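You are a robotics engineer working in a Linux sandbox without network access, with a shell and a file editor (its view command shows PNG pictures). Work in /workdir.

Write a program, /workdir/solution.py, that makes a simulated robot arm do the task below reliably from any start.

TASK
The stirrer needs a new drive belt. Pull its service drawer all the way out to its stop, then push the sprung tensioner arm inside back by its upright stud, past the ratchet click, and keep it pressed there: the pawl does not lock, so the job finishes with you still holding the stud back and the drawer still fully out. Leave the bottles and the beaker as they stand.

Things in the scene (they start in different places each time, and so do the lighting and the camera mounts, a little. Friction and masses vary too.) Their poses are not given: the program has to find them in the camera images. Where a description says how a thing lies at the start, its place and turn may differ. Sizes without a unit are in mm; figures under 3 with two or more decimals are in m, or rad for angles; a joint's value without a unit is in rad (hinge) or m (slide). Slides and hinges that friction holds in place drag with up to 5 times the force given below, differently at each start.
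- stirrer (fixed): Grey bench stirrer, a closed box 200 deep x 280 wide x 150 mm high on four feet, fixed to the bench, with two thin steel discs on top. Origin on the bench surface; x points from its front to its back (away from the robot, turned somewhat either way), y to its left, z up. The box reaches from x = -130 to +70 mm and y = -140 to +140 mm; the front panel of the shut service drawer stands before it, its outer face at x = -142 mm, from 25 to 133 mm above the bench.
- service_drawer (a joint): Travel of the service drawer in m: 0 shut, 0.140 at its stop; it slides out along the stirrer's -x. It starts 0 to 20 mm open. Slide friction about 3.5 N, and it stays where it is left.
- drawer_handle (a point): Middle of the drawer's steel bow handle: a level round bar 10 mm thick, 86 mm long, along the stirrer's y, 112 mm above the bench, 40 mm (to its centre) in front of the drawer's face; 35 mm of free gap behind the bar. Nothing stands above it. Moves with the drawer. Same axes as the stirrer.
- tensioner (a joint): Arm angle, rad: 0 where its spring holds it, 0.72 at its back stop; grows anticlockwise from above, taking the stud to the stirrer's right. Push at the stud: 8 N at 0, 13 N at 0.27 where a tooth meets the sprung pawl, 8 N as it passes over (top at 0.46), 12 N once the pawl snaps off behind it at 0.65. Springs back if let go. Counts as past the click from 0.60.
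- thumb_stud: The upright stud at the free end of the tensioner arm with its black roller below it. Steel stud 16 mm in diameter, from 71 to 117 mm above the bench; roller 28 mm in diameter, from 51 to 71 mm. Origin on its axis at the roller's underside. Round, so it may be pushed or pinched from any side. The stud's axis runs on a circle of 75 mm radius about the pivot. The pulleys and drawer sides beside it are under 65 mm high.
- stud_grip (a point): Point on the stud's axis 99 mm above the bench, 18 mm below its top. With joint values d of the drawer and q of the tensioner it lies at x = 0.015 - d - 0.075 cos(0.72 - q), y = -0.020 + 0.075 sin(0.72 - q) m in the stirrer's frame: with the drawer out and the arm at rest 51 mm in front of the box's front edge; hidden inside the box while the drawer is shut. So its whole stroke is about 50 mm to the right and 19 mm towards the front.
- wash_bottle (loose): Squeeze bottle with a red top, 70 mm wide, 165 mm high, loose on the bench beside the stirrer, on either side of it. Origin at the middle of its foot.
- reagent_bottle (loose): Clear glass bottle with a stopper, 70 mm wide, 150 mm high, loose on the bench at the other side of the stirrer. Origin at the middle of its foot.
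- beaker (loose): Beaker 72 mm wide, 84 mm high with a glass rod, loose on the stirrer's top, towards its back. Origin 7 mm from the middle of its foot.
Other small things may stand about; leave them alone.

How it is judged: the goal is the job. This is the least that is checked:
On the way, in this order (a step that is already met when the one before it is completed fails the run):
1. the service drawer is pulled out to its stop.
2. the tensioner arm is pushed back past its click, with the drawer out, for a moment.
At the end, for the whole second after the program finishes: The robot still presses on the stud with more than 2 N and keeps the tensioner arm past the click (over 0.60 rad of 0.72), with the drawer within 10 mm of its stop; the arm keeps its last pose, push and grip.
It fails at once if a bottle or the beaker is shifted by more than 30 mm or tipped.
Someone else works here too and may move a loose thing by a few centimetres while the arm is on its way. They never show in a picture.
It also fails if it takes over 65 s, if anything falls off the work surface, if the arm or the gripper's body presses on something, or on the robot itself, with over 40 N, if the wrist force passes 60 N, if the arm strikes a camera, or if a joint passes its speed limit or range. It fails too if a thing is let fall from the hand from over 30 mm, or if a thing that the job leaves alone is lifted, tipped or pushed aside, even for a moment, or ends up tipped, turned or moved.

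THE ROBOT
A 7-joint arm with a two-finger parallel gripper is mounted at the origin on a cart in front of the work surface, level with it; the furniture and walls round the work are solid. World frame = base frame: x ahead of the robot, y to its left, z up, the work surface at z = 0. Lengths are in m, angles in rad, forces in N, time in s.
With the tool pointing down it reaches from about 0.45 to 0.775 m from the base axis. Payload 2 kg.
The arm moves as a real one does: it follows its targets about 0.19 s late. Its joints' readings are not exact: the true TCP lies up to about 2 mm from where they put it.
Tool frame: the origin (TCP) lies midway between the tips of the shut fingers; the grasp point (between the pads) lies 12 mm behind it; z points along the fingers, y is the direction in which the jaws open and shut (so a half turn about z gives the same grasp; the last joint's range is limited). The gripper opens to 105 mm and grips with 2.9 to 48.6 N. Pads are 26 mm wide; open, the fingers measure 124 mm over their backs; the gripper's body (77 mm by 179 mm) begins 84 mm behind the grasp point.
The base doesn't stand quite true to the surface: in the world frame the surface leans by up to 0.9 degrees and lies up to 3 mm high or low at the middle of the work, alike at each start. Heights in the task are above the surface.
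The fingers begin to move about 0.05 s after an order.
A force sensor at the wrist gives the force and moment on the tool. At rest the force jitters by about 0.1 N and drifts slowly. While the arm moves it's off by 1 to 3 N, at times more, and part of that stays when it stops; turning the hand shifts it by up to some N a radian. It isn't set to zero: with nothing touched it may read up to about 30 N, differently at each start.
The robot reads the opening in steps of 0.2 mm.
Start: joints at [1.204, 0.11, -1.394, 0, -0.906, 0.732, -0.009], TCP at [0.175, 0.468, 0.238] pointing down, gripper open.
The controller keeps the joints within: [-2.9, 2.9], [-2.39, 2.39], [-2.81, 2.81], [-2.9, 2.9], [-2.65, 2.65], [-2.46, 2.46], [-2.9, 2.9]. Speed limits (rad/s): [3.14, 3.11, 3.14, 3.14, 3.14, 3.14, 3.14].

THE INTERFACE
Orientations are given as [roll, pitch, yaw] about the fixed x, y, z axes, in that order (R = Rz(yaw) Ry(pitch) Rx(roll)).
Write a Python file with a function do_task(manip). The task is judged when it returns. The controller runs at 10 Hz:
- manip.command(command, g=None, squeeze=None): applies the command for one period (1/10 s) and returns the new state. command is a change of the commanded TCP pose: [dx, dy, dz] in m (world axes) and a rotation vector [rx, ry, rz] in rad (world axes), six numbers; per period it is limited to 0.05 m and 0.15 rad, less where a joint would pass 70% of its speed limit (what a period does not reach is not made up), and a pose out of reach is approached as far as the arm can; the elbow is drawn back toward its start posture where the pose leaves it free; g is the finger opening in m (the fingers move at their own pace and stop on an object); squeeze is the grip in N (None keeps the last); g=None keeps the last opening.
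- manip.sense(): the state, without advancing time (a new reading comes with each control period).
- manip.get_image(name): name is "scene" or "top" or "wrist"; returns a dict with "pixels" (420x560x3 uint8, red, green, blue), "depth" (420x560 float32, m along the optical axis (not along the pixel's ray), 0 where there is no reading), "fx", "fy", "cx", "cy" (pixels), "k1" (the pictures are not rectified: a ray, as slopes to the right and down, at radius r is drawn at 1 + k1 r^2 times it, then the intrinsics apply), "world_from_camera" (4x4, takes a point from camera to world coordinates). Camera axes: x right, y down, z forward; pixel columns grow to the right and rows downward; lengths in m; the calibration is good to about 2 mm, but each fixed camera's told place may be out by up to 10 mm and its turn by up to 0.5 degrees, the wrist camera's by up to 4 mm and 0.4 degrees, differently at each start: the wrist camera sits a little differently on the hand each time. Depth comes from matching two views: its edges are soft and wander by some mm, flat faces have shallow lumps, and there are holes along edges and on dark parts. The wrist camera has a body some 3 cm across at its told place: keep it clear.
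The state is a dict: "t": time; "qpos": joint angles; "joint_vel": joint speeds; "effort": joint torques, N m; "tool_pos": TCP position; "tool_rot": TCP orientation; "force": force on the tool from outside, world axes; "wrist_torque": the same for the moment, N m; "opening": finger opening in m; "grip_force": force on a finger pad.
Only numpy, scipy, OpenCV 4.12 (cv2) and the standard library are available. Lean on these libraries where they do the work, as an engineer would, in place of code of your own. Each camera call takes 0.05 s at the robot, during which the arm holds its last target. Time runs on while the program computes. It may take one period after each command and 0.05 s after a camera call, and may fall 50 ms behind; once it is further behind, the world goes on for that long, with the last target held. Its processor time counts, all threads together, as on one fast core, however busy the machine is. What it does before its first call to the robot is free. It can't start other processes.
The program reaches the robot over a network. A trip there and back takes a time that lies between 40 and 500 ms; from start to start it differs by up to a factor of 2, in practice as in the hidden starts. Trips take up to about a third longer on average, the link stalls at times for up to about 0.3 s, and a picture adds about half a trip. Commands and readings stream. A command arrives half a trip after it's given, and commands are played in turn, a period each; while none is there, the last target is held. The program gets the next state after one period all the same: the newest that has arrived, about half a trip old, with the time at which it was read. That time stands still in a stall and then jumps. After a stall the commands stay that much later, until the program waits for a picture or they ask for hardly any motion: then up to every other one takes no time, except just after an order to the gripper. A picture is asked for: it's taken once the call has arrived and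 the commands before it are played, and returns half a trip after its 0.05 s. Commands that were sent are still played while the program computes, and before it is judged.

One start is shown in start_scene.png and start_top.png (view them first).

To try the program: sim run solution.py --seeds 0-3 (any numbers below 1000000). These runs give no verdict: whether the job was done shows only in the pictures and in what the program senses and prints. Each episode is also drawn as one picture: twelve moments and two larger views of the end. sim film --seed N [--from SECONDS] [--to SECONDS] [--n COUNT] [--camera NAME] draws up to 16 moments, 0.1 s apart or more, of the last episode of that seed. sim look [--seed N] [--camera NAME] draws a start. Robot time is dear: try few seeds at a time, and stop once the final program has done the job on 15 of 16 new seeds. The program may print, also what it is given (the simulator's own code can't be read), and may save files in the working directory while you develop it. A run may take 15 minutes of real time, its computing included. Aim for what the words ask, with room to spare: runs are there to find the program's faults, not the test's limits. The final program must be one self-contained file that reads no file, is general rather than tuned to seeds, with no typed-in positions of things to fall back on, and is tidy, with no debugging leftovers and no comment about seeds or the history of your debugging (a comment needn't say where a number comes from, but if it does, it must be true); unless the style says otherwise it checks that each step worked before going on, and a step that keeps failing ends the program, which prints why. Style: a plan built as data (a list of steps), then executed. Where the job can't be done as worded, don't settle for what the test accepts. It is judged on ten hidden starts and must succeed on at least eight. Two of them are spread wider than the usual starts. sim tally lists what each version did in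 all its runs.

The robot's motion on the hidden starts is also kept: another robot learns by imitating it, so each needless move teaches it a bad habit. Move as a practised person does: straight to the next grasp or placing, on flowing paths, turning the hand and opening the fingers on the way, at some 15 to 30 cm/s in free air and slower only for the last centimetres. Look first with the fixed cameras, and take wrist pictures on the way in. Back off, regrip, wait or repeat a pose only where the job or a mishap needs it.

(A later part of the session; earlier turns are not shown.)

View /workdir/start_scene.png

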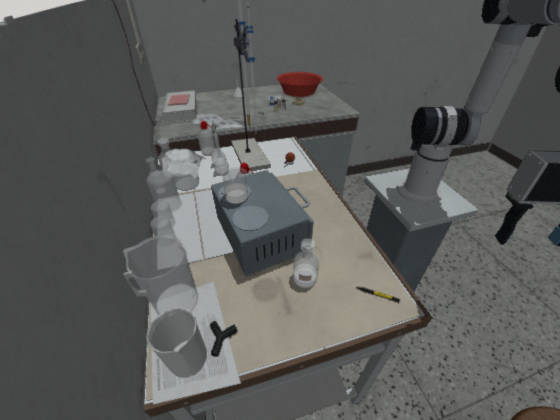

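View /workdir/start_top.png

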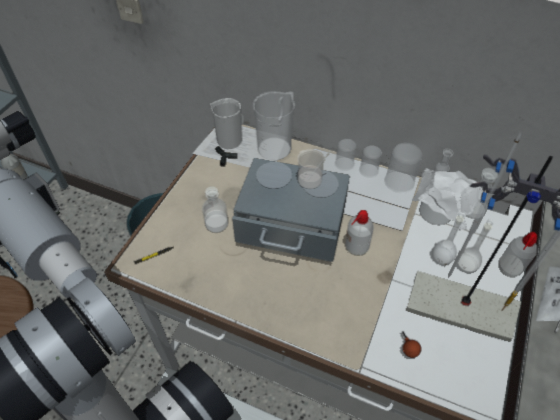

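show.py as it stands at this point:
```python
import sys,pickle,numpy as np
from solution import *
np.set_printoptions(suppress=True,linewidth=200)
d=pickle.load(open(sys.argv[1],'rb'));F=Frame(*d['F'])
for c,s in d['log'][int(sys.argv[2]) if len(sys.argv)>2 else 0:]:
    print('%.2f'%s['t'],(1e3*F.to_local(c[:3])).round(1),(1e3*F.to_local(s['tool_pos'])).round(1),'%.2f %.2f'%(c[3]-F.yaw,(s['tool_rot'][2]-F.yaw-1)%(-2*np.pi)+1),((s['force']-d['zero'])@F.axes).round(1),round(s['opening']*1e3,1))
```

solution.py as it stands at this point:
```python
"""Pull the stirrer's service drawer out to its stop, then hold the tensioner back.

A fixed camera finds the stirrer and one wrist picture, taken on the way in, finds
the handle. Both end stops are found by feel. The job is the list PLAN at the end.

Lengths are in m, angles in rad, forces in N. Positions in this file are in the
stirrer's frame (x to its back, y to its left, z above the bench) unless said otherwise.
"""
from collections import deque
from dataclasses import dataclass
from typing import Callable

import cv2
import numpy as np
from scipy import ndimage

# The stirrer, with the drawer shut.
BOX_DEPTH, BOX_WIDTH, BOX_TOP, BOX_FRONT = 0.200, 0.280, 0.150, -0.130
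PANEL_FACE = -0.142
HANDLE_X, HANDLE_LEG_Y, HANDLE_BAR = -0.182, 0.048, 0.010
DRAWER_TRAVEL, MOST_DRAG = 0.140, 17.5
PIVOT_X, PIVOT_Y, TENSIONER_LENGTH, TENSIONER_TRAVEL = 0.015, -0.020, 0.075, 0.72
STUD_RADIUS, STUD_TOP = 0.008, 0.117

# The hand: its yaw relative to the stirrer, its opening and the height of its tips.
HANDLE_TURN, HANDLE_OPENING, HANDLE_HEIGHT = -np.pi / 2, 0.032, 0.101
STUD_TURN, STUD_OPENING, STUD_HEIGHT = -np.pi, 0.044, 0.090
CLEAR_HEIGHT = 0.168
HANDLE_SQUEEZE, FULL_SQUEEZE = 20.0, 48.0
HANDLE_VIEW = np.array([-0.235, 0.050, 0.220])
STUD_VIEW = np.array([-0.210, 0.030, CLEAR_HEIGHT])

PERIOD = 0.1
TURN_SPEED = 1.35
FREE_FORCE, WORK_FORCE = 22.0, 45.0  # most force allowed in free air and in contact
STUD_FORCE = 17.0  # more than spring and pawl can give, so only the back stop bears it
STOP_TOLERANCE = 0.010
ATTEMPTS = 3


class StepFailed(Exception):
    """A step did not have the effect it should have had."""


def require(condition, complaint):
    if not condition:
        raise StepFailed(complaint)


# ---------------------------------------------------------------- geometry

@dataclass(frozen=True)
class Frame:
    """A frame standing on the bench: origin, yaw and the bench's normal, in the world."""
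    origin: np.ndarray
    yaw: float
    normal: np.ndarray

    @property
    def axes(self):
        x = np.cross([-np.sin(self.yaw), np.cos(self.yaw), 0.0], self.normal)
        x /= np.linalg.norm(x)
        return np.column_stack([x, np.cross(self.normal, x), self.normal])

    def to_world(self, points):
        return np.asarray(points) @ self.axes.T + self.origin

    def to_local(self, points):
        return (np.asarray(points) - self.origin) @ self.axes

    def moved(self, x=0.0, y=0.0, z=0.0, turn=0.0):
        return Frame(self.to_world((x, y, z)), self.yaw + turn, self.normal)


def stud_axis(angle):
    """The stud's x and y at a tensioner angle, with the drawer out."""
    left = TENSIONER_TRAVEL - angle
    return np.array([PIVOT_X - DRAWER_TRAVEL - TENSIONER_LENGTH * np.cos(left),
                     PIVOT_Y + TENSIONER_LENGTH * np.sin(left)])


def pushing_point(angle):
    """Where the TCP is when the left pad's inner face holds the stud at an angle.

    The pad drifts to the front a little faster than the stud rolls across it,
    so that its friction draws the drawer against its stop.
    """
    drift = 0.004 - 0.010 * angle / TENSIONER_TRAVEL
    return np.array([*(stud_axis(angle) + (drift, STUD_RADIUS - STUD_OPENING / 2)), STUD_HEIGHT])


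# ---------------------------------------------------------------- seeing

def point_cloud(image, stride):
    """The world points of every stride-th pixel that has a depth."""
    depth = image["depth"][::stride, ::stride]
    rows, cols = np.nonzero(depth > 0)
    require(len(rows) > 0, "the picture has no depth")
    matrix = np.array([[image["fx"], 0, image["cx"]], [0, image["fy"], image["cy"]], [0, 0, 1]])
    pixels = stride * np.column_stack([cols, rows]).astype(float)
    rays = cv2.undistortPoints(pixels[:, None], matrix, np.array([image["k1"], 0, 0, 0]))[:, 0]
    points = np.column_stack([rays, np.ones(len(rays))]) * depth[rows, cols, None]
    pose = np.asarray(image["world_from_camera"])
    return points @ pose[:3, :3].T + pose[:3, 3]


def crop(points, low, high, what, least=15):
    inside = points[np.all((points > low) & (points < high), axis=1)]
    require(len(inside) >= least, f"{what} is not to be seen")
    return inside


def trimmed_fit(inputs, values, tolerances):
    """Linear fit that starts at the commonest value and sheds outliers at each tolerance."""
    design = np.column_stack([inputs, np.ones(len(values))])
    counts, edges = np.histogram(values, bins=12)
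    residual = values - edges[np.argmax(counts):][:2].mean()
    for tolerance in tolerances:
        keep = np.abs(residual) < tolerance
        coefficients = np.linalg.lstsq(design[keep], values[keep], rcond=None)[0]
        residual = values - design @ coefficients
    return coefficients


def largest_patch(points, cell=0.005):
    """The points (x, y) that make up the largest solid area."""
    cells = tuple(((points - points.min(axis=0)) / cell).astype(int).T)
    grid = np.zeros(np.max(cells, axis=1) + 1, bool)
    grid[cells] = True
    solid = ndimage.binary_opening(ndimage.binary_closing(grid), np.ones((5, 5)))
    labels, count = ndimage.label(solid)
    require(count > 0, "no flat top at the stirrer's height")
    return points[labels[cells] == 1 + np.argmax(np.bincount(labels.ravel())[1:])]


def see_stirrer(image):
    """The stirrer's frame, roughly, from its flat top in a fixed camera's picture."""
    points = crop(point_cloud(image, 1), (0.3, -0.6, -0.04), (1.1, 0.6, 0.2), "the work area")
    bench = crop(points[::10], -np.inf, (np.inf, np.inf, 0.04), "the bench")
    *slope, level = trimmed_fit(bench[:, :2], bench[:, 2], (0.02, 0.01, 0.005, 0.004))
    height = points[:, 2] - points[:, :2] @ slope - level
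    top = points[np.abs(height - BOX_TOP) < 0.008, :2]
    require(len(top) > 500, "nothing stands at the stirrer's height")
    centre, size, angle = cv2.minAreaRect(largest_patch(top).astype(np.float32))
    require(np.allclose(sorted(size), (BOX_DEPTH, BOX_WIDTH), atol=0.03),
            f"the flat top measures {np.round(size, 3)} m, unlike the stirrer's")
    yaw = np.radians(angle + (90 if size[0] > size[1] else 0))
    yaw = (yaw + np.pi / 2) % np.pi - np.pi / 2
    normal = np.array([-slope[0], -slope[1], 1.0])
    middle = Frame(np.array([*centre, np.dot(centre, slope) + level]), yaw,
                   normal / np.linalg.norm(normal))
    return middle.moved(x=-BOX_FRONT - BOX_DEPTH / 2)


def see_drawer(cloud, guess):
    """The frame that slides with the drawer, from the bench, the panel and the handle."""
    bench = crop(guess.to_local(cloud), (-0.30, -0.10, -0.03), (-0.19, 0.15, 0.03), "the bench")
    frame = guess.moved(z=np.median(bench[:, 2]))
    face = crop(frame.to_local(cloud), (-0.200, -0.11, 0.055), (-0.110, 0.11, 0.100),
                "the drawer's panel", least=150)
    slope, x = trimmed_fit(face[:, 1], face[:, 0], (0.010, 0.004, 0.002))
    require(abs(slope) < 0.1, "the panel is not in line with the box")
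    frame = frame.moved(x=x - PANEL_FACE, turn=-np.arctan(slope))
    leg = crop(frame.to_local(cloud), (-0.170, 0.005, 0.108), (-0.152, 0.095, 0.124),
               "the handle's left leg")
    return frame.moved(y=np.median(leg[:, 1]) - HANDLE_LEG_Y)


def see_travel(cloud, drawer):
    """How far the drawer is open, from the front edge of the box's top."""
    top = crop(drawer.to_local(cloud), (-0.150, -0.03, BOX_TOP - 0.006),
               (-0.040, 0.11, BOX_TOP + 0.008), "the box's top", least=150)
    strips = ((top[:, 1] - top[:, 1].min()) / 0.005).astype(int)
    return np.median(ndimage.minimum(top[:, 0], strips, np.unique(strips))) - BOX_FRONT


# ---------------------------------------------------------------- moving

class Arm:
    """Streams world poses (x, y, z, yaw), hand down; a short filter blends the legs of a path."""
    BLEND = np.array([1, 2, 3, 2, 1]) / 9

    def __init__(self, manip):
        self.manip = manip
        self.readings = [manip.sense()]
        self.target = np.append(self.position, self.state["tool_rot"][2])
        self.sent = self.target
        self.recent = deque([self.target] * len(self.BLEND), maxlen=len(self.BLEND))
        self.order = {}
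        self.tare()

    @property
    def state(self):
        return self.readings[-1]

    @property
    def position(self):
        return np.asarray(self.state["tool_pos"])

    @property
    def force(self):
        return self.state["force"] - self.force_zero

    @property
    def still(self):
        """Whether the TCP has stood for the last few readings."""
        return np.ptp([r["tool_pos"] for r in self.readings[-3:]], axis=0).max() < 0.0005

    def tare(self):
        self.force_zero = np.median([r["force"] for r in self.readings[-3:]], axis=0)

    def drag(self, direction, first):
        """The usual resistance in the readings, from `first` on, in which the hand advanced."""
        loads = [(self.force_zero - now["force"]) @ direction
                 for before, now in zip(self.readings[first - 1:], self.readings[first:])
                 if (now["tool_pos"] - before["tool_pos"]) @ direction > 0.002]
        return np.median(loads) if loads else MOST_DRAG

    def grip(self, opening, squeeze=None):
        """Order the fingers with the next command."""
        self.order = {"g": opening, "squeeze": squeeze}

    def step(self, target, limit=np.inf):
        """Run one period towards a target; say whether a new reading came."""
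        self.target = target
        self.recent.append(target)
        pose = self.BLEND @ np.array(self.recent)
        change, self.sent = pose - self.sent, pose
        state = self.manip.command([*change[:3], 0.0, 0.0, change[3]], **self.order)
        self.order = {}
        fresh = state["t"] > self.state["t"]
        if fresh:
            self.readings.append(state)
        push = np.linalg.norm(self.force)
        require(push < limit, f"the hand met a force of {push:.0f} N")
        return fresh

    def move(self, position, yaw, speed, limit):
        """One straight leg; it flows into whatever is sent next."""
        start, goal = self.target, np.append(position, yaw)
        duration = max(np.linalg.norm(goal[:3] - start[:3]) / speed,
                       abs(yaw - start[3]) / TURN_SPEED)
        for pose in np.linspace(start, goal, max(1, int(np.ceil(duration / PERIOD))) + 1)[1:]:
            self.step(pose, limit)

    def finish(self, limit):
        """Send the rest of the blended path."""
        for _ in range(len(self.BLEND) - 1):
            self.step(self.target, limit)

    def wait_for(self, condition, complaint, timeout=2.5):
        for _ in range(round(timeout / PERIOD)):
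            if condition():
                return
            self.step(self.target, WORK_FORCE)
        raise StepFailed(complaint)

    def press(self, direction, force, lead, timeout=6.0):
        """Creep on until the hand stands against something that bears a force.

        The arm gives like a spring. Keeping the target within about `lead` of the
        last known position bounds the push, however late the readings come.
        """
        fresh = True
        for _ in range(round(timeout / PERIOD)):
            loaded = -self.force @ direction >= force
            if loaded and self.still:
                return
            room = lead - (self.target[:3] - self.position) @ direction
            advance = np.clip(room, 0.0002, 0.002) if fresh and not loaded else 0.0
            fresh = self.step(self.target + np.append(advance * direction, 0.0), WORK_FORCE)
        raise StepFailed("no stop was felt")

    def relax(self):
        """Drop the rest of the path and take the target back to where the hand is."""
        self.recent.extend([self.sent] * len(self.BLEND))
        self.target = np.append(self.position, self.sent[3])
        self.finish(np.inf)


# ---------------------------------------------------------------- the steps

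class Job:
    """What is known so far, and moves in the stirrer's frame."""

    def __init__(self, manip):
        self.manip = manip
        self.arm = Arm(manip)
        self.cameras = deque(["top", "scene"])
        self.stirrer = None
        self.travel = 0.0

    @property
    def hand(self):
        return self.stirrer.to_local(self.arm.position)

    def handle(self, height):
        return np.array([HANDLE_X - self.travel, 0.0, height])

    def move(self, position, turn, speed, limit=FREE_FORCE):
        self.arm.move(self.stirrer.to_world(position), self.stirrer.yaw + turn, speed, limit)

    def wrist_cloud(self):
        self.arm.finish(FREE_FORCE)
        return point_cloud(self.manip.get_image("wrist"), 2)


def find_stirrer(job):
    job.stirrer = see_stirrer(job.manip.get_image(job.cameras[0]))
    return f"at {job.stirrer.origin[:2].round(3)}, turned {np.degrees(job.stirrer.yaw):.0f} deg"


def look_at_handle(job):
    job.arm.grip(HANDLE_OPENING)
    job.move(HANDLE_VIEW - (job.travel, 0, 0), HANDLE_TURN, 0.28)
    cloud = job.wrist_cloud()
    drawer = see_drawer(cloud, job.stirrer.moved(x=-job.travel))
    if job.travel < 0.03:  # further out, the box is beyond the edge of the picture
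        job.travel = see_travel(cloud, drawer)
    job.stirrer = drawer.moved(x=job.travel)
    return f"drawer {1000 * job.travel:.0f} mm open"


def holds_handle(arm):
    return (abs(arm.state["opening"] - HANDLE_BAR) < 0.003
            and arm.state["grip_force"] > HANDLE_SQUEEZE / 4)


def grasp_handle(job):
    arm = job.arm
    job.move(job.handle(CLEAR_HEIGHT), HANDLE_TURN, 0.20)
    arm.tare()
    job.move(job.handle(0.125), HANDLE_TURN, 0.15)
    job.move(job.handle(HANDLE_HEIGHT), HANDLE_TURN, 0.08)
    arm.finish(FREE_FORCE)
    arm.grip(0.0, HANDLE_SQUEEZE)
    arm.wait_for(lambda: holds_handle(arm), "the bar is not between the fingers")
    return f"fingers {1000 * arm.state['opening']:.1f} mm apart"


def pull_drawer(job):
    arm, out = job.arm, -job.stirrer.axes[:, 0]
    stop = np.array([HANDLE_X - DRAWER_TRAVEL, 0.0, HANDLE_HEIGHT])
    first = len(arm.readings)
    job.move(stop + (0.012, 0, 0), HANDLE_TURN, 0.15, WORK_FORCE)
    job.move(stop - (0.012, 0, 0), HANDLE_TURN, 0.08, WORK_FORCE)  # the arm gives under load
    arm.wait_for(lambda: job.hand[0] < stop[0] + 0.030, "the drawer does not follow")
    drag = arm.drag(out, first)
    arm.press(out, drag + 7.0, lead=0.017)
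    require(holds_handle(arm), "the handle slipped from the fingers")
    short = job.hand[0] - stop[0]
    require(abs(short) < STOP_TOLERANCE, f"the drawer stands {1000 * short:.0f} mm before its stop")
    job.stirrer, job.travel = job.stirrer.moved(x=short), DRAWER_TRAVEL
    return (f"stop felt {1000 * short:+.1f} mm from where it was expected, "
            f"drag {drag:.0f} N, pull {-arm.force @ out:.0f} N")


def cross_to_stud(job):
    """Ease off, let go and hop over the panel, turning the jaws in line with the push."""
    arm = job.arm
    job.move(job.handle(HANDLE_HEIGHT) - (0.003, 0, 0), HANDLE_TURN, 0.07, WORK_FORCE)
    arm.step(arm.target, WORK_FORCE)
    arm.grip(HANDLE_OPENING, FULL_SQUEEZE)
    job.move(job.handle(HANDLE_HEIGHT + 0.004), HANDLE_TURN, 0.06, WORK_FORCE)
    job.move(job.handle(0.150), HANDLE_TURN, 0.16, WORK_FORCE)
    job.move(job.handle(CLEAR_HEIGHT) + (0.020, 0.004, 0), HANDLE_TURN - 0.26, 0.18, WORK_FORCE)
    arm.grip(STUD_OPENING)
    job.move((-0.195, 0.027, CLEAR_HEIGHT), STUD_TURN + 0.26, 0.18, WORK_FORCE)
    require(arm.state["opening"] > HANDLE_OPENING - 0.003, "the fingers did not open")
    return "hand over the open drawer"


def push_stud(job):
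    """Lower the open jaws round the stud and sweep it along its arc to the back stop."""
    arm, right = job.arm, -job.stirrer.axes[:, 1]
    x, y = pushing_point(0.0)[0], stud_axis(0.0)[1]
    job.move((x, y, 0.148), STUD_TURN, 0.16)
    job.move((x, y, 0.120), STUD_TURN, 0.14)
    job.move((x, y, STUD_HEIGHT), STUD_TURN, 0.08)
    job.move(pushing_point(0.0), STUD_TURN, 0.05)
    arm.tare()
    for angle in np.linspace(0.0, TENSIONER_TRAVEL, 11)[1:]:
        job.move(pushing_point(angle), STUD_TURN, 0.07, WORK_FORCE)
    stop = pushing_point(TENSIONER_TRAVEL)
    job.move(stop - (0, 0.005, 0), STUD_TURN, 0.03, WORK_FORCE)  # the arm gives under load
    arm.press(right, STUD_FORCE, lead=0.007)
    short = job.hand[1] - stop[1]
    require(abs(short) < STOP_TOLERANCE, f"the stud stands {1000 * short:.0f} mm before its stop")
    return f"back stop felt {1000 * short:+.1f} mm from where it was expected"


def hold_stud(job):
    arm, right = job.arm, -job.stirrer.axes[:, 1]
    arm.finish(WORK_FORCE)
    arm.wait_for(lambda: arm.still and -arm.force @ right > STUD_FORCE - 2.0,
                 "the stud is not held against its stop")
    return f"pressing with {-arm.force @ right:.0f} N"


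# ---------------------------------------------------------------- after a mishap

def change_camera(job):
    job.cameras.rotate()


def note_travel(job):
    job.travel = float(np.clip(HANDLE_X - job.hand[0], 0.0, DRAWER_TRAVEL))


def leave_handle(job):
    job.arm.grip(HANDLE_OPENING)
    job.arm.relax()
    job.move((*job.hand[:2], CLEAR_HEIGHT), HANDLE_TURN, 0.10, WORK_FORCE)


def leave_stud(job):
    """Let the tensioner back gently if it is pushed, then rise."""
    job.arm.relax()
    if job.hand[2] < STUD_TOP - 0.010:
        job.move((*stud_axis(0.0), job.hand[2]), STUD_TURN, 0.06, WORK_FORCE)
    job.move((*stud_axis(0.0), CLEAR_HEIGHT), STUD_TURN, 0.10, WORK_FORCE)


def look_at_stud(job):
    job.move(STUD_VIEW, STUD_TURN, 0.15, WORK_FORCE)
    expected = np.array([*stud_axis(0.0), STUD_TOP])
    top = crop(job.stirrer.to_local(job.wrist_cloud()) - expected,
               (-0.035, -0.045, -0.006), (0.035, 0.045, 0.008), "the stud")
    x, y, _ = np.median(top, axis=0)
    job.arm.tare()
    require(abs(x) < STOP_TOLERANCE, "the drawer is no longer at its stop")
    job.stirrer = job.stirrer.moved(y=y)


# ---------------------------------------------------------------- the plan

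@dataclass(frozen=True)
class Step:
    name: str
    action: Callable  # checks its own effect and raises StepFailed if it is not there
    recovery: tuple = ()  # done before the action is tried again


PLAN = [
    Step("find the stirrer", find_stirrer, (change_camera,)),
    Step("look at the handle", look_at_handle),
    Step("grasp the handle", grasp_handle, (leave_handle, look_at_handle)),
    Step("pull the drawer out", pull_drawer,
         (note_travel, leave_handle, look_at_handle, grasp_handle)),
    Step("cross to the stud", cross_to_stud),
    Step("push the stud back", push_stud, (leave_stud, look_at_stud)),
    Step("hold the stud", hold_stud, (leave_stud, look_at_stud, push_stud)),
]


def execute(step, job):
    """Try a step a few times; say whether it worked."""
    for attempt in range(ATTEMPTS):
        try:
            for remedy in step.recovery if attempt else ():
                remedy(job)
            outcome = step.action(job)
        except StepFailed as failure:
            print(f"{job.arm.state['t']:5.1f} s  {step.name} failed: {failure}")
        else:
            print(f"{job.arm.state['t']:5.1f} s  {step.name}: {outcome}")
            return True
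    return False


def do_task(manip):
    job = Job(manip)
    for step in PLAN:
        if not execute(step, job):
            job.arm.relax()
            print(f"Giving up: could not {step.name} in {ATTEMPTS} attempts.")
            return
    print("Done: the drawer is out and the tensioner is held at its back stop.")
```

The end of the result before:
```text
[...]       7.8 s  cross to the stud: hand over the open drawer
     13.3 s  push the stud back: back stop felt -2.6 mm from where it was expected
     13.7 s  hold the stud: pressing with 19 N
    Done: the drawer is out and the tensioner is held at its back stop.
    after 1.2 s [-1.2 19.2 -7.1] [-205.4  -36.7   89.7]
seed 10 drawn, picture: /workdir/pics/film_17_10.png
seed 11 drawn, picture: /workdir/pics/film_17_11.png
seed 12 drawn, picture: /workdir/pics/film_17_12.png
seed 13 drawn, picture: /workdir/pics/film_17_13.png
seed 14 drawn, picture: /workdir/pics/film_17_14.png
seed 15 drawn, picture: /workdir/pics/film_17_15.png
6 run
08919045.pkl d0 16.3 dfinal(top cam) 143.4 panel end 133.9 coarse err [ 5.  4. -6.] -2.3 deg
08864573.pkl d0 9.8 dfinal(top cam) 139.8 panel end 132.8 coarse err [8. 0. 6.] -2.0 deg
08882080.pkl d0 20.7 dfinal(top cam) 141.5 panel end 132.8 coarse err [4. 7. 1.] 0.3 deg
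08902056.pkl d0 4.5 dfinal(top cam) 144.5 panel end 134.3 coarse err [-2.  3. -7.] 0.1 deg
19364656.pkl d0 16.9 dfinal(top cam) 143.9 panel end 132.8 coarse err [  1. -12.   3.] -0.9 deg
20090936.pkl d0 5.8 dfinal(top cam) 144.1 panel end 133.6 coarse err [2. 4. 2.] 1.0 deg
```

```bash
cd /workdir; python3 show.py data/r_1799214120090936.pkl 36 | head -105; echo; python3 show.py data/r_1799214108882080.pkl 95 | head -50
```

View /workdir/pics/film_17_15.png

```text
3.98 [-191.3   -0.   101. ] [-186.9    0.5  102.9] -1.57 -1.57 [10.3 -2.2 -5.3] 9.7
4.08 [-192.8   -0.   101. ] [-186.8    0.4  102.9] -1.57 -1.57 [1.5 0.7 2.6] 9.7
4.17 [-197.3   -0.   101. ] [-186.8    0.4  102.8] -1.57 -1.57 [2.9 1.3 7.8] 9.7
4.28 [-206.4   -0.   101. ] [-186.9    0.4  102.8] -1.57 -1.57 [ 6.8  3.3 16.8] 9.7
4.38 [-218.5   -0.   101. ] [-186.9    0.4  102.8] -1.57 -1.57 [12.9  6.2 10.7] 9.7
4.47 [-232.   -0.  101.] [-190.8    0.5  102.8] -1.57 -1.58 [13.2  5.5  9.9] 9.7
4.58 [-245.6   -0.   101. ] [-199.6    0.5  102.8] -1.57 -1.58 [13.1  2.4  9.6] 9.7
4.67 [-259.2   -0.   101. ] [-211.6    0.5  102.9] -1.57 -1.58 [13.   2.2 10.3] 9.7
4.78 [-272.8   -0.   101. ] [-224.9    0.5  102.9] -1.57 -1.58 [12.7  2.   9.6] 9.7
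4.88 [-286.4    0.   101. ] [-239.6    0.5  103. ] -1.57 -1.58 [13.8  0.5 10.7] 9.7
4.97 [-299.1   -0.   101. ] [-252.2    0.6  103.1] -1.57 -1.58 [12.8 -0.6 10.6] 9.7
5.08 [-310.1   -0.   101. ] [-265.8    0.6  103.1] -1.57 -1.58 [12.6 -1.3 12.5] 9.7
5.18 [-318.7   -0.   101. ] [-280.     0.6  103.2] -1.57 -1.58 [12.5 -1.6 12.1] 9.7
5.28 [-325.5   -0.   101. ] [-291.8    0.6  103.3] -1.57 -1.58 [12.  -2.6 13.2] 9.7
5.38 [-330.9    0.   101. ] [-301.6    0.6  103.3] -1.57 -1.58 [12.1 -3.2 14.2] 9.7
5.47 [-334.9   -0.   101. ] [-309.     0.6  103.3] -1.57 -1.58 [11.3 -2.7 15.1] 9.7
5.58 [-336.9   -0.   101. ] [-315.9    0.6  103.4] -1.57 -1.58 [11.8 -3.3 14.5] 9.7
5.67 [-337.7   -0.   101. ] [-320.4    0.6  103.4] -1.57 -1.58 [11.7 -3.5 15.1] 9.7
5.78 [-337.9   -0.   101. ] [-322.     0.6  103.4] -1.57 -1.58 [18.  -4.6 11.3] 9.7
5.88 [-338.2   -0.   101. ] [-322.     0.7  103.4] -1.57 -1.58 [22.1 -4.6  7.2] 9.7
5.98 [-338.5   -0.   101. ] [-322.     0.7  103.4] -1.57 -1.58 [24.1 -4.5  6.2] 9.7
6.08 [-338.2   -0.   101. ] [-322.     0.7  103.4] -1.57 -1.58 [25.3 -4.2  5.7] 9.7
6.17 [-336.9   -0.   101. ] [-322.     0.7  103.4] -1.57 -1.58 [26.2 -4.   4.9] 9.7
6.28 [-333.8   -0.   101. ] [-322.     0.7  103.4] -1.57 -1.58 [26.3 -3.9  4.9] 9.7
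6.38 [-330.2   -0.   101. ] [-322.     0.7  103.4] -1.57 -1.58 [25.1 -4.7  5.5] 9.7
6.48 [-326.7   -0.   101.4] [-322.     0.7  103.3] -1.57 -1.58 [19.7 -8.  12.9] 9.4
6.57 [-324.5   -0.   104. ] [-324.6    0.1  102.4] -1.57 -1.57 [2.6 2.7 3.3] 15.2
6.57 [-323.     0.   110.3] [-324.6    0.1  102.4] -1.57 -1.57 [2.6 2.7 3.3] 15.2
6.57 [-322.3   -0.   121.2] [-324.6    0.1  102.4] -1.57 -1.57 [2.6 2.7 3.3] 15.2
6.88 [-320.9    0.2  134.3] [-325.8   -0.   102.9] -1.59 -1.57 [-0.4  0.9  0.2] 31.9
6.98 [-317.6    0.9  147.3] [-325.     0.1  104.5] -1.63 -1.57 [-0.5  0.9 -0.2] 31.9
7.08 [-310.5    2.3  157.3] [-324.6   -0.2  107.4] -1.72 -1.57 [-0.4  0.7  0. ] 31.9
7.17 [-300.5    4.4  164. ] [-324.    -0.5  113.4] -1.83 -1.57 [-0.3  0.5 -0.9] 31.9
7.28 [-288.2    7.   167. ] [-322.2   -0.1  124.5] -1.96 -1.58 [-0.6  0.2  0.2] 31.9
7.38 [-275.2    9.7  168. ] [-318.8    1.   137.7] -2.09 -1.62 [-0.1  0.2  0.4] 36.8
7.47 [-261.9   12.6  168. ] [-313.2    2.4  150.4] -2.22 -1.68 [-0.6  1.1  0.4] 43.1
7.58 [-248.5   15.5  168. ] [-304.9    4.4  161.2] -2.36 -1.77 [-1.   0.4  0. ] 43.8
7.68 [-235.1   18.4  168. ] [-295.1    6.   167.3] -2.49 -1.89 [-1.   0.8  0.1] 44.0
7.78 [-221.8   21.2  168. ] [-285.7    7.5  169.7] -2.62 -2.00 [-0.6  0.3  0.3] 44.0
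7.88 [-208.9   23.9  166.9] [-273.    10.2  171.1] -2.75 -2.13 [ 0.9 -0.3 -0.3] 44.0
7.97 [-197.    26.3  163.6] [-260.1   12.9  171.7] -2.88 -2.26 [-0.6  0.6 -0.6] 44.0
8.08 [-187.7   27.9  156.4] [-245.8   16.   171.9] -3.00 -2.40 [-0.8  1.4  0.5] 44.0
8.18 [-181.3   28.9  146.2] [-232.5   18.8  171.9] -3.08 -2.53 [0.1 1.  1.3] 44.0
8.28 [-178.4   29.3  134.3] [-219.4   21.6  171.2] -3.13 -2.66 [-0.4  0.2  0.1] 44.0
8.38 [-177.4   29.5  122.9] [-208.    24.   169.1] -3.14 -2.78 [-0.8  0.  -0.3] 44.0
8.47 [-177.4   29.5  113.2] [-197.2   26.1  164.2] -3.14 -2.90 [ 0.5 -0.1  0.7] 44.0
8.57 [-177.4   29.5  105. ] [-189.2   27.3  156.4] -3.14 -3.00 [-0.2  0.3 -0.1] 44.0
8.68 [-177.4   28.9   98.3] [-184.7   27.5  145.7] -3.14 -3.07 [-0.5 -0.1 -0.3] 44.0
8.78 [-177.4   27.4   93.3] [-179.4   29.3  137.5] -3.14 -3.11 [ 0.  -0.1  0. ] 44.0
8.88 [-177.4   24.3   90.8] [-176.7   30.3  128.3] -3.14 -3.13 [0.2 0.  0.5] 44.0
8.97 [-177.9   20.2   90. ] [-177.1   29.9  116.4] -3.14 -3.13 [-0.4  0.6 -0.1] 44.0
9.07 [-179.3   15.6   90. ] [-177.5   29.3  106.7] -3.14 -3.14 [ 0.3  0.6 -0.4] 44.0
9.18 [-182.1   11.2   90. ] [-177.5   28.    99.3] -3.14 -3.14 [0.1 0.5 0.1] 44.0
9.28 [-185.7    6.7   90. ] [-177.5   26.    95.2] -3.14 -3.14 [-0.   0.6  0.1] 44.0
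9.38 [-189.4    2.1   90. ] [-178.    22.6   91.4] -3.14 -3.14 [-0.4  0.8 -0. ] 44.0
9.47 [-192.9   -2.7   90. ] [-179.4   18.3   87.9] -3.14 -3.14 [ 0.1  0.4 -0.8] 44.0
9.57 [-195.9   -7.7   90. ] [-180.4   14.5   88. ] -3.14 -3.14 [-0.3  0.  -0.4] 44.0
9.68 [-198.7  -12.8   90. ] [-181.2   12.9   89.2] -3.14 -3.14 [ 3.3  8.7 -7.9] 44.0
9.78 [-201.  -18.   90.] [-184.4    9.6   89.5] -3.14 -3.14 [ 2.8  9.2 -8.5] 44.0
9.88 [-203.   -23.3   90. ] [-188.1    5.3   89.5] -3.14 -3.14 [ 2.4 10.1 -7.9] 44.0
9.97 [-204.5  -28.3   90. ] [-191.2    1.1   89.6] -3.14 -3.14 [ 1.9 11.1 -7.5] 44.0
10.07 [-205.4  -32.7   90. ] [-194.3   -3.7   89.6] -3.14 -3.14 [ 1.8 11.1 -7.2] 44.0
10.18 [-205.9  -35.9   90. ] [-196.3   -7.1   89.6] -3.14 -3.14 [  2.4  17.2 -11.7] 44.3
10.28 [-206.  -38.   90.] [-198.7  -11.9   89.6] -3.14 -3.14 [ 2.2 12.  -7.9] 44.0
10.38 [-206.   -38.9   90. ] [-201.3  -18.1   89.7] -3.14 -3.14 [ 1.6 10.6 -7.4] 44.0
10.48 [-206.   -39.3   90. ] [-202.9  -23.1   89.7] -3.14 -3.14 [ 1.5 10.1 -7.3] 44.0
10.57 [-206.   -39.4   90. ] [-203.9  -26.9   89.7] -3.14 -3.14 [ 1.1  9.6 -6.3] 44.0
10.68 [-206.   -39.6   90. ] [-204.4  -29.6   89.7] -3.14 -3.14 [ 0.3 11.8 -6.8] 44.0
10.78 [-206.   -39.8   90. ] [-204.7  -31.3   89.7] -3.14 -3.14 [-0.1 12.6 -6.5] 44.0
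10.88 [-206.  -40.   90.] [-204.9  -32.2   89.7] -3.14 -3.14 [-0.2 12.5 -6.3] 44.0
10.97 [-206.   -40.2   90. ] [-205.   -32.8   89.7] -3.14 -3.14 [-0.7 12.6 -6.1] 44.0
11.08 [-206.   -40.4   90. ] [-205.1  -33.3   89.7] -3.14 -3.14 [-0.6 12.6 -5.9] 44.0
11.18 [-206.   -40.6   90. ] [-205.1  -33.6   89.7] -3.14 -3.14 [-0.6 12.5 -5.8] 44.0
11.28 [-206.   -40.8   90. ] [-205.1  -33.9   89.7] -3.14 -3.14 [-0.6 12.6 -5.5] 44.0
11.38 [-206.  -41.   90.] [-205.2  -34.1   89.7] -3.14 -3.14 [-0.5 12.3 -5.7] 44.0
11.47 [-206.   -41.2   90. ] [-205.2  -34.3   89.7] -3.14 -3.14 [-0.4 12.5 -5.6] 44.0
11.57 [-206.   -41.4   90. ] [-205.2  -34.5   89.7] -3.14 -3.14 [-0.6 12.6 -5.4] 44.0
11.68 [-206.   -41.6   90. ] [-205.2  -34.7   89.8] -3.14 -3.14 [-0.9 12.5 -5.4] 44.0
11.78 [-206.   -41.8   90. ] [-205.3  -34.9   89.8] -3.14 -3.14 [-0.7 12.7 -5.5] 44.0
11.88 [-206.  -42.   90.] [-205.3  -35.1   89.8] -3.14 -3.14 [-0.7 12.6 -5.5] 44.0
11.98 [-206.   -42.2   90. ] [-205.3  -35.3   89.8] -3.14 -3.14 [-1.1 12.7 -5.3] 44.0
12.07 [-206.   -42.4   90. ] [-205.3  -35.5   89.8] -3.14 -3.14 [-1.1 12.7 -5.3] 44.0
12.18 [-206.   -42.6   90. ] [-205.4  -35.7   89.8] -3.14 -3.14 [-0.9 12.5 -5.2] 44.0
12.28 [-206.   -42.8   90. ] [-205.4  -35.9   89.8] -3.14 -3.14 [-1.2 12.8 -5.2] 44.0
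12.38 [-206.  -43.   90.] [-205.4  -36.1   89.8] -3.14 -3.14 [-1.1 12.7 -5.1] 44.0
12.48 [-206.   -43.2   90. ] [-205.4  -36.3   89.8] -3.14 -3.14 [-1.  12.9 -5.2] 44.0
12.57 [-206.   -43.4   90. ] [-205.4  -36.4   89.8] -3.14 -3.14 [-1.5 13.8 -5. ] 44.0
12.68 [-206.   -43.6   90. ] [-205.4  -36.5   89.8] -3.14 -3.14 [-1.5 14.5 -5.3] 44.0
12.78 [-206.   -43.8   90. ] [-205.4  -36.5   89.8] -3.14 -3.14 [-1.6 15.2 -5.5] 44.3
12.88 [-206.  -44.   90.] [-205.4  -36.5   89.8] -3.14 -3.14 [-1.7 15.9 -5.7] 44.3
12.97 [-206.   -44.2   90. ] [-205.4  -36.6   89.8] -3.14 -3.14 [-1.5 16.2 -5.8] 44.3
13.08 [-206.   -44.4   90. ] [-205.4  -36.6   89.8] -3.14 -3.14 [-1.3 16.4 -5.9] 44.3
13.18 [-206.   -44.6   90. ] [-205.4  -36.6   89.8] -3.14 -3.14 [-1.3 16.9 -5.9] 44.3
13.28 [-206.   -44.8   90. ] [-205.4  -36.6   89.8] -3.14 -3.14 [-1.4 17.2 -6.3] 44.3
13.38 [-206.  -45.   90.] [-205.4  -36.6   89.8] -3.14 -3.14 [-1.3 17.6 -6.5] 44.3
13.47 [-206.   -45.1   90. ] [-205.4  -36.6   89.7] -3.14 -3.14 [-1.3 18.2 -6.6] 44.3
13.58 [-206.   -45.2   90. ] [-205.4  -36.6   89.7] -3.14 -3.14 [-1.4 18.5 -6.8] 44.3
13.68 [-206.   -45.2   90. ] [-205.4  -36.7   89.7] -3.14 -3.14 [-1.2 18.9 -6.9] 44.3
13.78 [-206.   -45.2   90. ] [-205.4  -36.7   89.7] -3.14 -3.14 [-1.3 19.  -6.9] 44.3
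13.88 [-206.   -45.2   90. ] [-205.4  -36.7   89.7] -3.14 -3.14 [-1.2 19.2 -7.1] 44.3
13.97 [-206.   -45.2   90. ] [-205.4  -36.7   89.7] -3.14 -3.14 [-1.3 19.1 -7.1] 44.3
14.08 [-206.   -45.2   90. ] [-205.4  -36.7   89.7] -3.14 -3.14 [-1.3 19.2 -7. ] 44.3
14.18 [-206.   -45.2   90. ] [-205.4  -36.7   89.7] -3.14 -3.14 [-1.2 19.2 -7.2] 44.3
14.28 [-206.   -45.2   90. ] [-205.4  -36.7   89.7] -3.14 -3.14 [-1.2 19.2 -7.1] 44.3
14.38 [-206.   -45.2   90. ] [-205.4  -36.7   89.7] -3.14 -3.14 [-1.1 19.3 -7.1] 44.3

9.95 [-185.7    6.7   90. ] [-178.    22.3   91.7] -3.14 -3.14 [0.1 0.2 0.7] 44.0
10.05 [-189.4    2.1   90. ] [-179.5   18.1   88.6] -3.14 -3.14 [ 0.5 -0.7 -0.2] 44.0
10.16 [-192.9   -2.7   90. ] [-181.3   13.5   87.9] -3.14 -3.14 [0.1 0.2 0. ] 44.0
10.26 [-195.9   -7.7   90. ] [-182.3   11.3   88.9] -3.14 -3.14 [ 3.1  9.1 -7.1] 44.0
10.35 [-198.7  -12.8   90. ] [-185.     8.4   89.1] -3.14 -3.14 [ 1.9  9.8 -7.6] 44.0
10.46 [-201.  -18.   90.] [-189.     3.8   89.2] -3.14 -3.14 [ 1.2 10.7 -6.4] 44.0
10.56 [-203.   -23.3   90. ] [-192.4   -0.9   89.2] -3.14 -3.14 [ 0.8 10.7 -5.3] 44.0
10.66 [-204.5  -28.3   90. ] [-195.5   -5.8   89.3] -3.14 -3.14 [ 0.1 11.5 -4.9] 44.0
10.74 [-205.4  -32.7   90. ] [-197.3   -9.    89.3] -3.14 -3.14 [ 0.2 15.3 -6.8] 44.0
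10.85 [-205.9  -35.9   90. ] [-199.7  -13.8   89.3] -3.14 -3.14 [ 0.9 12.4 -4.9] 44.0
10.96 [-206.  -38.   90.] [-202.1  -19.7   89.4] -3.14 -3.14 [-0.2 11.7 -4.5] 44.0
11.06 [-206.   -38.9   90. ] [-203.6  -24.4   89.4] -3.14 -3.14 [-0.4 10.7 -4.1] 44.0
11.16 [-206.   -39.4   90. ] [-204.6  -28.2   89.4] -3.14 -3.14 [-0.7  9.1 -3.2] 44.0
11.25 [-206.   -39.6   90. ] [-205.1  -30.6   89.5] -3.14 -3.14 [-1.6 11.6 -2.7] 44.0
11.35 [-206.   -39.8   90. ] [-205.4  -32.2   89.5] -3.14 -3.14 [-1.7 12.3 -2.4] 44.0
11.45 [-206.  -40.   90.] [-205.6  -33.1   89.5] -3.14 -3.14 [-1.7 12.1 -2.1] 44.0
11.56 [-206.   -40.2   90. ] [-205.7  -33.6   89.5] -3.14 -3.14 [-1.8 12.3 -1.7] 44.0
11.66 [-206.   -40.4   90. ] [-205.7  -33.9   89.5] -3.14 -3.14 [-1.7 12.5 -1.8] 44.0
11.76 [-206.   -40.6   90. ] [-205.8  -34.2   89.5] -3.14 -3.14 [-2.  12.6 -1.9] 44.0
11.85 [-206.   -40.8   90. ] [-205.8  -34.4   89.5] -3.14 -3.14 [-2.  12.5 -1.7] 44.0
11.95 [-206.  -41.   90.] [-205.8  -34.6   89.5] -3.14 -3.14 [-2.1 12.6 -1.7] 44.0
12.06 [-206.   -41.2   90. ] [-205.8  -34.8   89.5] -3.14 -3.14 [-2.  12.5 -1.5] 44.0
12.16 [-206.   -41.4   90. ] [-205.9  -35.    89.5] -3.14 -3.14 [-2.  12.4 -1.6] 44.0
12.26 [-206.   -41.6   90. ] [-205.9  -35.2   89.5] -3.14 -3.14 [-2.2 12.4 -1.5] 44.0
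12.36 [-206.   -41.8   90. ] [-205.9  -35.4   89.5] -3.14 -3.14 [-2.1 12.5 -1.5] 44.0
12.45 [-206.  -42.   90.] [-206.   -35.6   89.5] -3.14 -3.14 [-2.4 12.5 -1.5] 44.0
12.55 [-206.   -42.2   90. ] [-206.   -35.8   89.5] -3.14 -3.14 [-2.6 12.6 -1.4] 44.0
12.65 [-206.   -42.4   90. ] [-206.   -36.    89.5] -3.14 -3.14 [-2.6 12.6 -1.3] 44.0
12.76 [-206.   -42.6   90. ] [-206.   -36.2   89.5] -3.14 -3.14 [-2.7 12.7 -1.2] 44.0
12.86 [-206.   -42.8   90. ] [-206.1  -36.4   89.5] -3.14 -3.14 [-2.7 12.6 -1.2] 44.0
12.88 [-206.  -43.   90.] [-206.1  -36.5   89.5] -3.14 -3.14 [-2.7 12.9 -1.1] 44.0
13.06 [-206.   -43.2   90. ] [-206.1  -36.8   89.5] -3.14 -3.14 [-2.7 12.8 -1.1] 44.0
13.16 [-206.   -43.4   90. ] [-206.1  -37.    89.5] -3.14 -3.14 [-3.  12.8 -1. ] 44.0
13.26 [-206.   -43.6   90. ] [-206.1  -37.2   89.5] -3.14 -3.14 [-3.1 12.8 -0.9] 44.0
13.36 [-206.   -43.8   90. ] [-206.2  -37.4   89.5] -3.14 -3.14 [-3. 13. -1.] 44.0
13.44 [-206.  -44.   90.] [-206.2  -37.6   89.5] -3.14 -3.14 [-3.1 12.9 -0.8] 44.0
13.55 [-206.   -44.2   90. ] [-206.2  -37.8   89.5] -3.14 -3.14 [-3.3 12.8 -0.8] 44.0
13.66 [-206.   -44.4   90. ] [-206.2  -38.    89.5] -3.14 -3.14 [-3.2 13.9 -0.8] 44.0
13.75 [-206.   -44.6   90. ] [-206.2  -38.    89.5] -3.14 -3.14 [-2.8 14.8 -1. ] 44.0
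13.85 [-206.   -44.8   90. ] [-206.2  -38.    89.5] -3.14 -3.14 [-2.7 15.7 -1.2] 44.3
13.95 [-206.  -45.   90.] [-206.2  -38.1   89.5] -3.14 -3.14 [-2.5 16.7 -1.4] 44.3
14.05 [-206.   -45.2   90. ] [-206.2  -38.1   89.5] -3.14 -3.14 [-3.1 17.6 -1. ] 44.3
14.16 [-206.   -45.4   90. ] [-206.2  -38.1   89.5] -3.14 -3.14 [-2.4 17.3 -1.5] 44.3
14.26 [-206.   -45.5   90. ] [-206.2  -38.1   89.5] -3.14 -3.14 [-2.2 17.8 -1.8] 44.3
14.36 [-206.   -45.6   90. ] [-206.2  -38.1   89.5] -3.14 -3.14 [-2.7 18.2 -1.5] 44.3
14.45 [-206.   -45.6   90. ] [-206.2  -38.2   89.5] -3.14 -3.14 [-2.4 18.6 -1.9] 44.3
14.56 [-206.   -45.6   90. ] [-206.2  -38.2   89.5] -3.14 -3.14 [-2.1 19.  -1.9] 44.3
14.66 [-206.   -45.6   90. ] [-206.2  -38.2   89.5] -3.14 -3.14 [-2.7 19.1 -1.6] 44.3
14.76 [-206.   -45.6   90. ] [-206.2  -38.2   89.5] -3.14 -3.14 [-2.5 19.  -1.8] 44.3
14.85 [-206.   -45.6   90. ] [-206.2  -38.2   89.5] -3.14 -3.14 [-2.6 19.1 -1.8] 44.3
```

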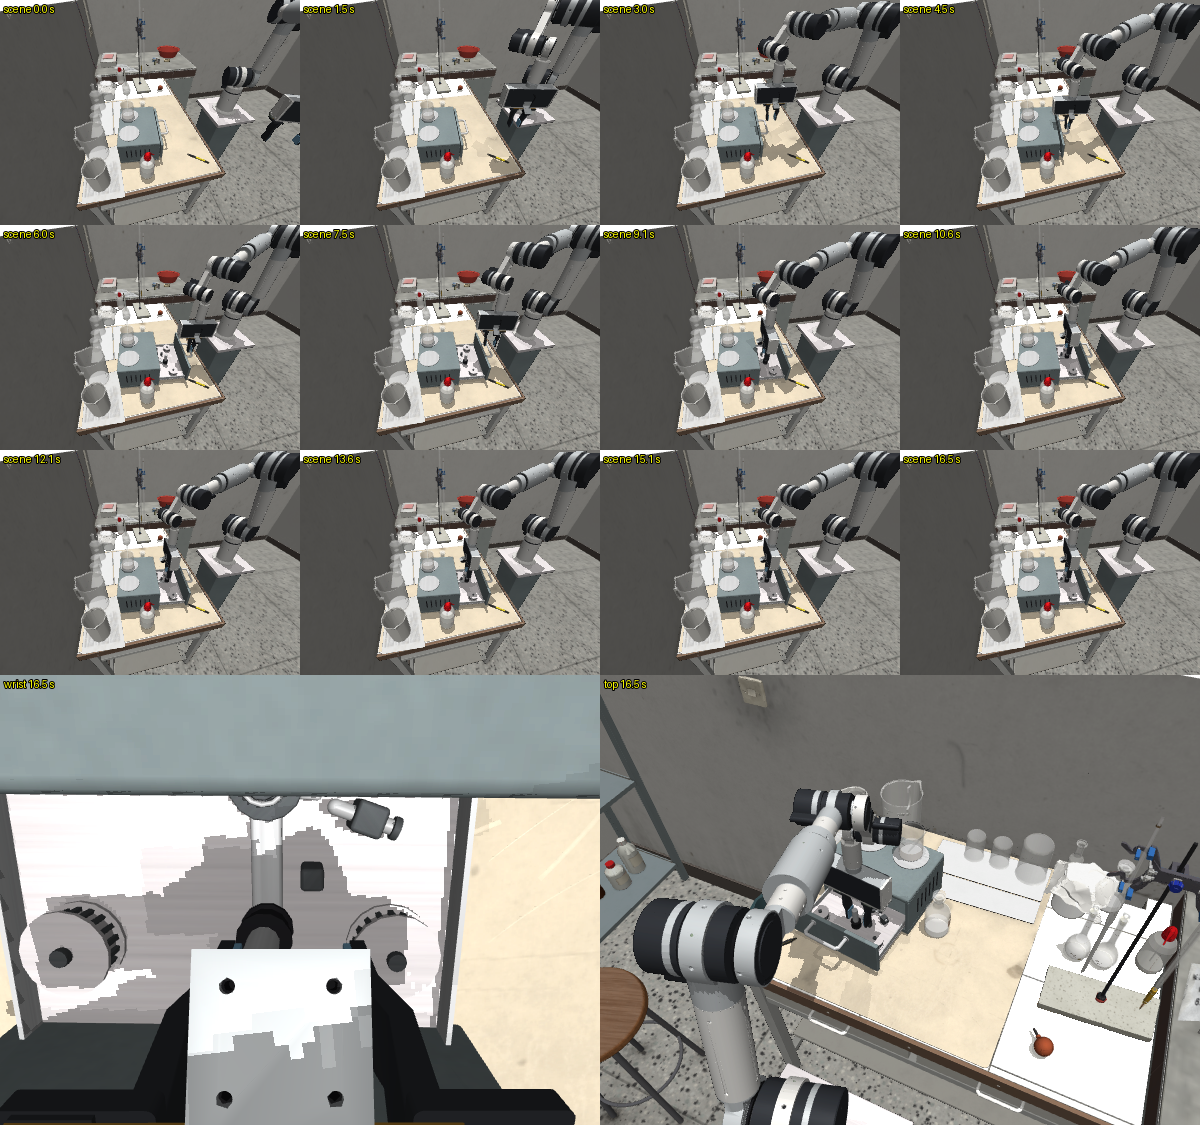

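```bash
cd /workdir; python3 - <<'E'
s=open('solution.py').read()
def rep(a,b):
    global s
    assert s.count(a)==1,a
    s=s.replace(a,b)
rep("-0.182, 0.048,","-0.182, 0.050,")
rep("""        The arm gives like a spring. Keeping the target within about `lead` of the
        last known position bounds the push, however late the readings come.
""","""        The arm gives like a spring, so the target's lead over the last known position
        sets the push. Beyond `lead` the target only inches on, and only on new readings
        that show the hand has caught up.
""")
rep("""            advance = np.clip(room, 0.0002, 0.002) if fresh and not loaded else 0.0
""","""            caught_up = (self.position - self.readings[-2]["tool_pos"]) @ direction < 0.002
            least = 0.0006 if caught_up else 0.0
            advance = np.clip(room, least, 0.002) if fresh and not loaded else 0.0
""")
rep("stop - (0, 0.005, 0)","stop - (0, 0.006, 0)")
rep("0.004 - 0.010 * angle","0.004 - 0.011 * angle")
open('solution.py','w').write(s)
E
cat solution.py - > fault.py <<'E'

_n={}
def _once(key):
    _n[key]=_n.get(key,0)+1; return _n[key]==1
def _g(job):
    if _once('g'): job.stirrer=job.stirrer.moved(x=-.03)   # miss the bar
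    return grasp_handle(job)
def _pl(job):
    if _once('p'):
        job.move(job.handle(HANDLE_HEIGHT)-(.07,0,0),HANDLE_TURN,.15,45); job.arm.finish(45); raise StepFailed('injected')
    return pull_drawer(job)
def _s(job):
    if _once('s'): job.stirrer=job.stirrer.moved(y=-.004); push_stud(job); raise StepFailed('injected')
    return push_stud(job)
for _i,_f in((2,_g),(3,_pl),(5,_s)): PLAN[_i]=Step(PLAN[_i].name,_f,PLAN[_i].recovery)
E
sim run fault.py --seeds 20;  sim run solution.py --seeds 100-103
```

```text
seed 20: ran (23.49 s)
  peaks (forces smoothed over 0.04 s; joint_speed as a share of its limit): {'wrist_N': 54.71, 'joint_speed': 0.32}
  printed:
      0.0 s  find the stirrer: at [0.665 0.062], turned 10 deg
      2.1 s  look at the handle: drawer 1 mm open
      6.5 s  grasp the handle failed: the bar is not between the fingers
     10.6 s  grasp the handle: fingers 9.7 mm apart
     11.5 s  pull the drawer out failed: injected
     16.9 s  pull the drawer out failed: the hand met a force of 54 N
     21.7 s  pull the drawer out failed: the drawer stands 17 mm before its stop
    Giving up: could not pull the drawer out in 3 attempts.
seed 20 drawn, picture: /workdir/pics/film_18_20.png
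1 run
seed 100: ran (12.65 s)
  peaks (forces smoothed over 0.04 s; joint_speed as a share of its limit): {'wrist_N': 28.06, 'joint_speed': 0.37}
  printed:
      0.0 s  find the stirrer: at [0.678 0.03 ], turned -30 deg
      2.1 s  look at the handle: drawer 11 mm open
      4.1 s  grasp the handle: fingers 9.7 mm apart
      5.9 s  pull the drawer out: stop felt +0.3 mm from where it was expected, drag 5 N, pull 20 N
      7.6 s  cross to the stud: hand over the open drawer
     10.9 s  push the stud back: back stop felt +2.5 mm from where it was expected
     11.3 s  hold the stud: pressing with 22 N
    Done: the drawer is out and the tensioner is held at its back stop.
seed 101: ran (13.95 s)
  peaks (forces smoothed over 0.04 s; joint_speed as a share of its limit): {'wrist_N': 26.71, 'joint_speed': 0.42}
  printed:
      0.0 s  find the stirrer: at [0.69  0.019], turned -0 deg
      2.3 s  look at the handle: drawer 12 mm open
      4.4 s  grasp the handle: fingers 9.7 mm apart
      7.3 s  pull the drawer out: stop felt -0.7 mm from where it was expected, drag 13 N, pull 22 N
      8.8 s  cross to the stud: hand over the open drawer
     12.2 s  push the stud back: back stop felt -0.0 mm from where it was expected
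     12.6 s  hold the stud: pressing with 25 N
    Done: the drawer is out and the tensioner is held at its back stop.
seed 102: ran (14.37 s)
  peaks (forces smoothed over 0.04 s; joint_speed as a share of its limit): {'wrist_N': 25.33, 'joint_speed': 0.42}
  printed:
      0.0 s  find the stirrer: at [0.653 0.102], turned 3 deg
      2.0 s  look at the handle: drawer 5 mm open
      4.1 s  grasp the handle: fingers 9.7 mm apart
      7.2 s  pull the drawer out: stop felt -0.5 mm from where it was expected, drag 13 N, pull 21 N
      9.0 s  cross to the stud: hand over the open drawer
     12.6 s  push the stud back: back stop felt -2.8 mm from where it was expected
     13.0 s  hold the stud: pressing with 24 N
    Done: the drawer is out and the tensioner is held at its back stop.
seed 103: ran (14.46 s)
  peaks (forces smoothed over 0.04 s; joint_speed as a share of its limit): {'wrist_N': 25.2, 'joint_speed': 0.43}
  printed:
      0.0 s  find the stirrer: at [ 0.749 -0.041], turned -4 deg
      2.6 s  look at the handle: drawer 3 mm open
      4.7 s  grasp the handle: fingers 11.9 mm apart
      7.8 s  pull the drawer out: stop felt -1.2 mm from where it was expected, drag 13 N, pull 21 N
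      9.6 s  cross to the stud: hand over the open drawer
     12.7 s  push the stud back: back stop felt -0.1 mm from where it was expected
     13.1 s  hold the stud: pressing with 20 N
    Done: the drawer is out and the tensioner is held at its back stop.
seed 100 drawn, picture: /workdir/pics/film_22_100.png
seed 101 drawn, picture: /workdir/pics/film_22_101.png
seed 102 drawn, picture: /workdir/pics/film_22_102.png
seed 103 drawn, picture: /workdir/pics/film_22_103.png
4 run
```

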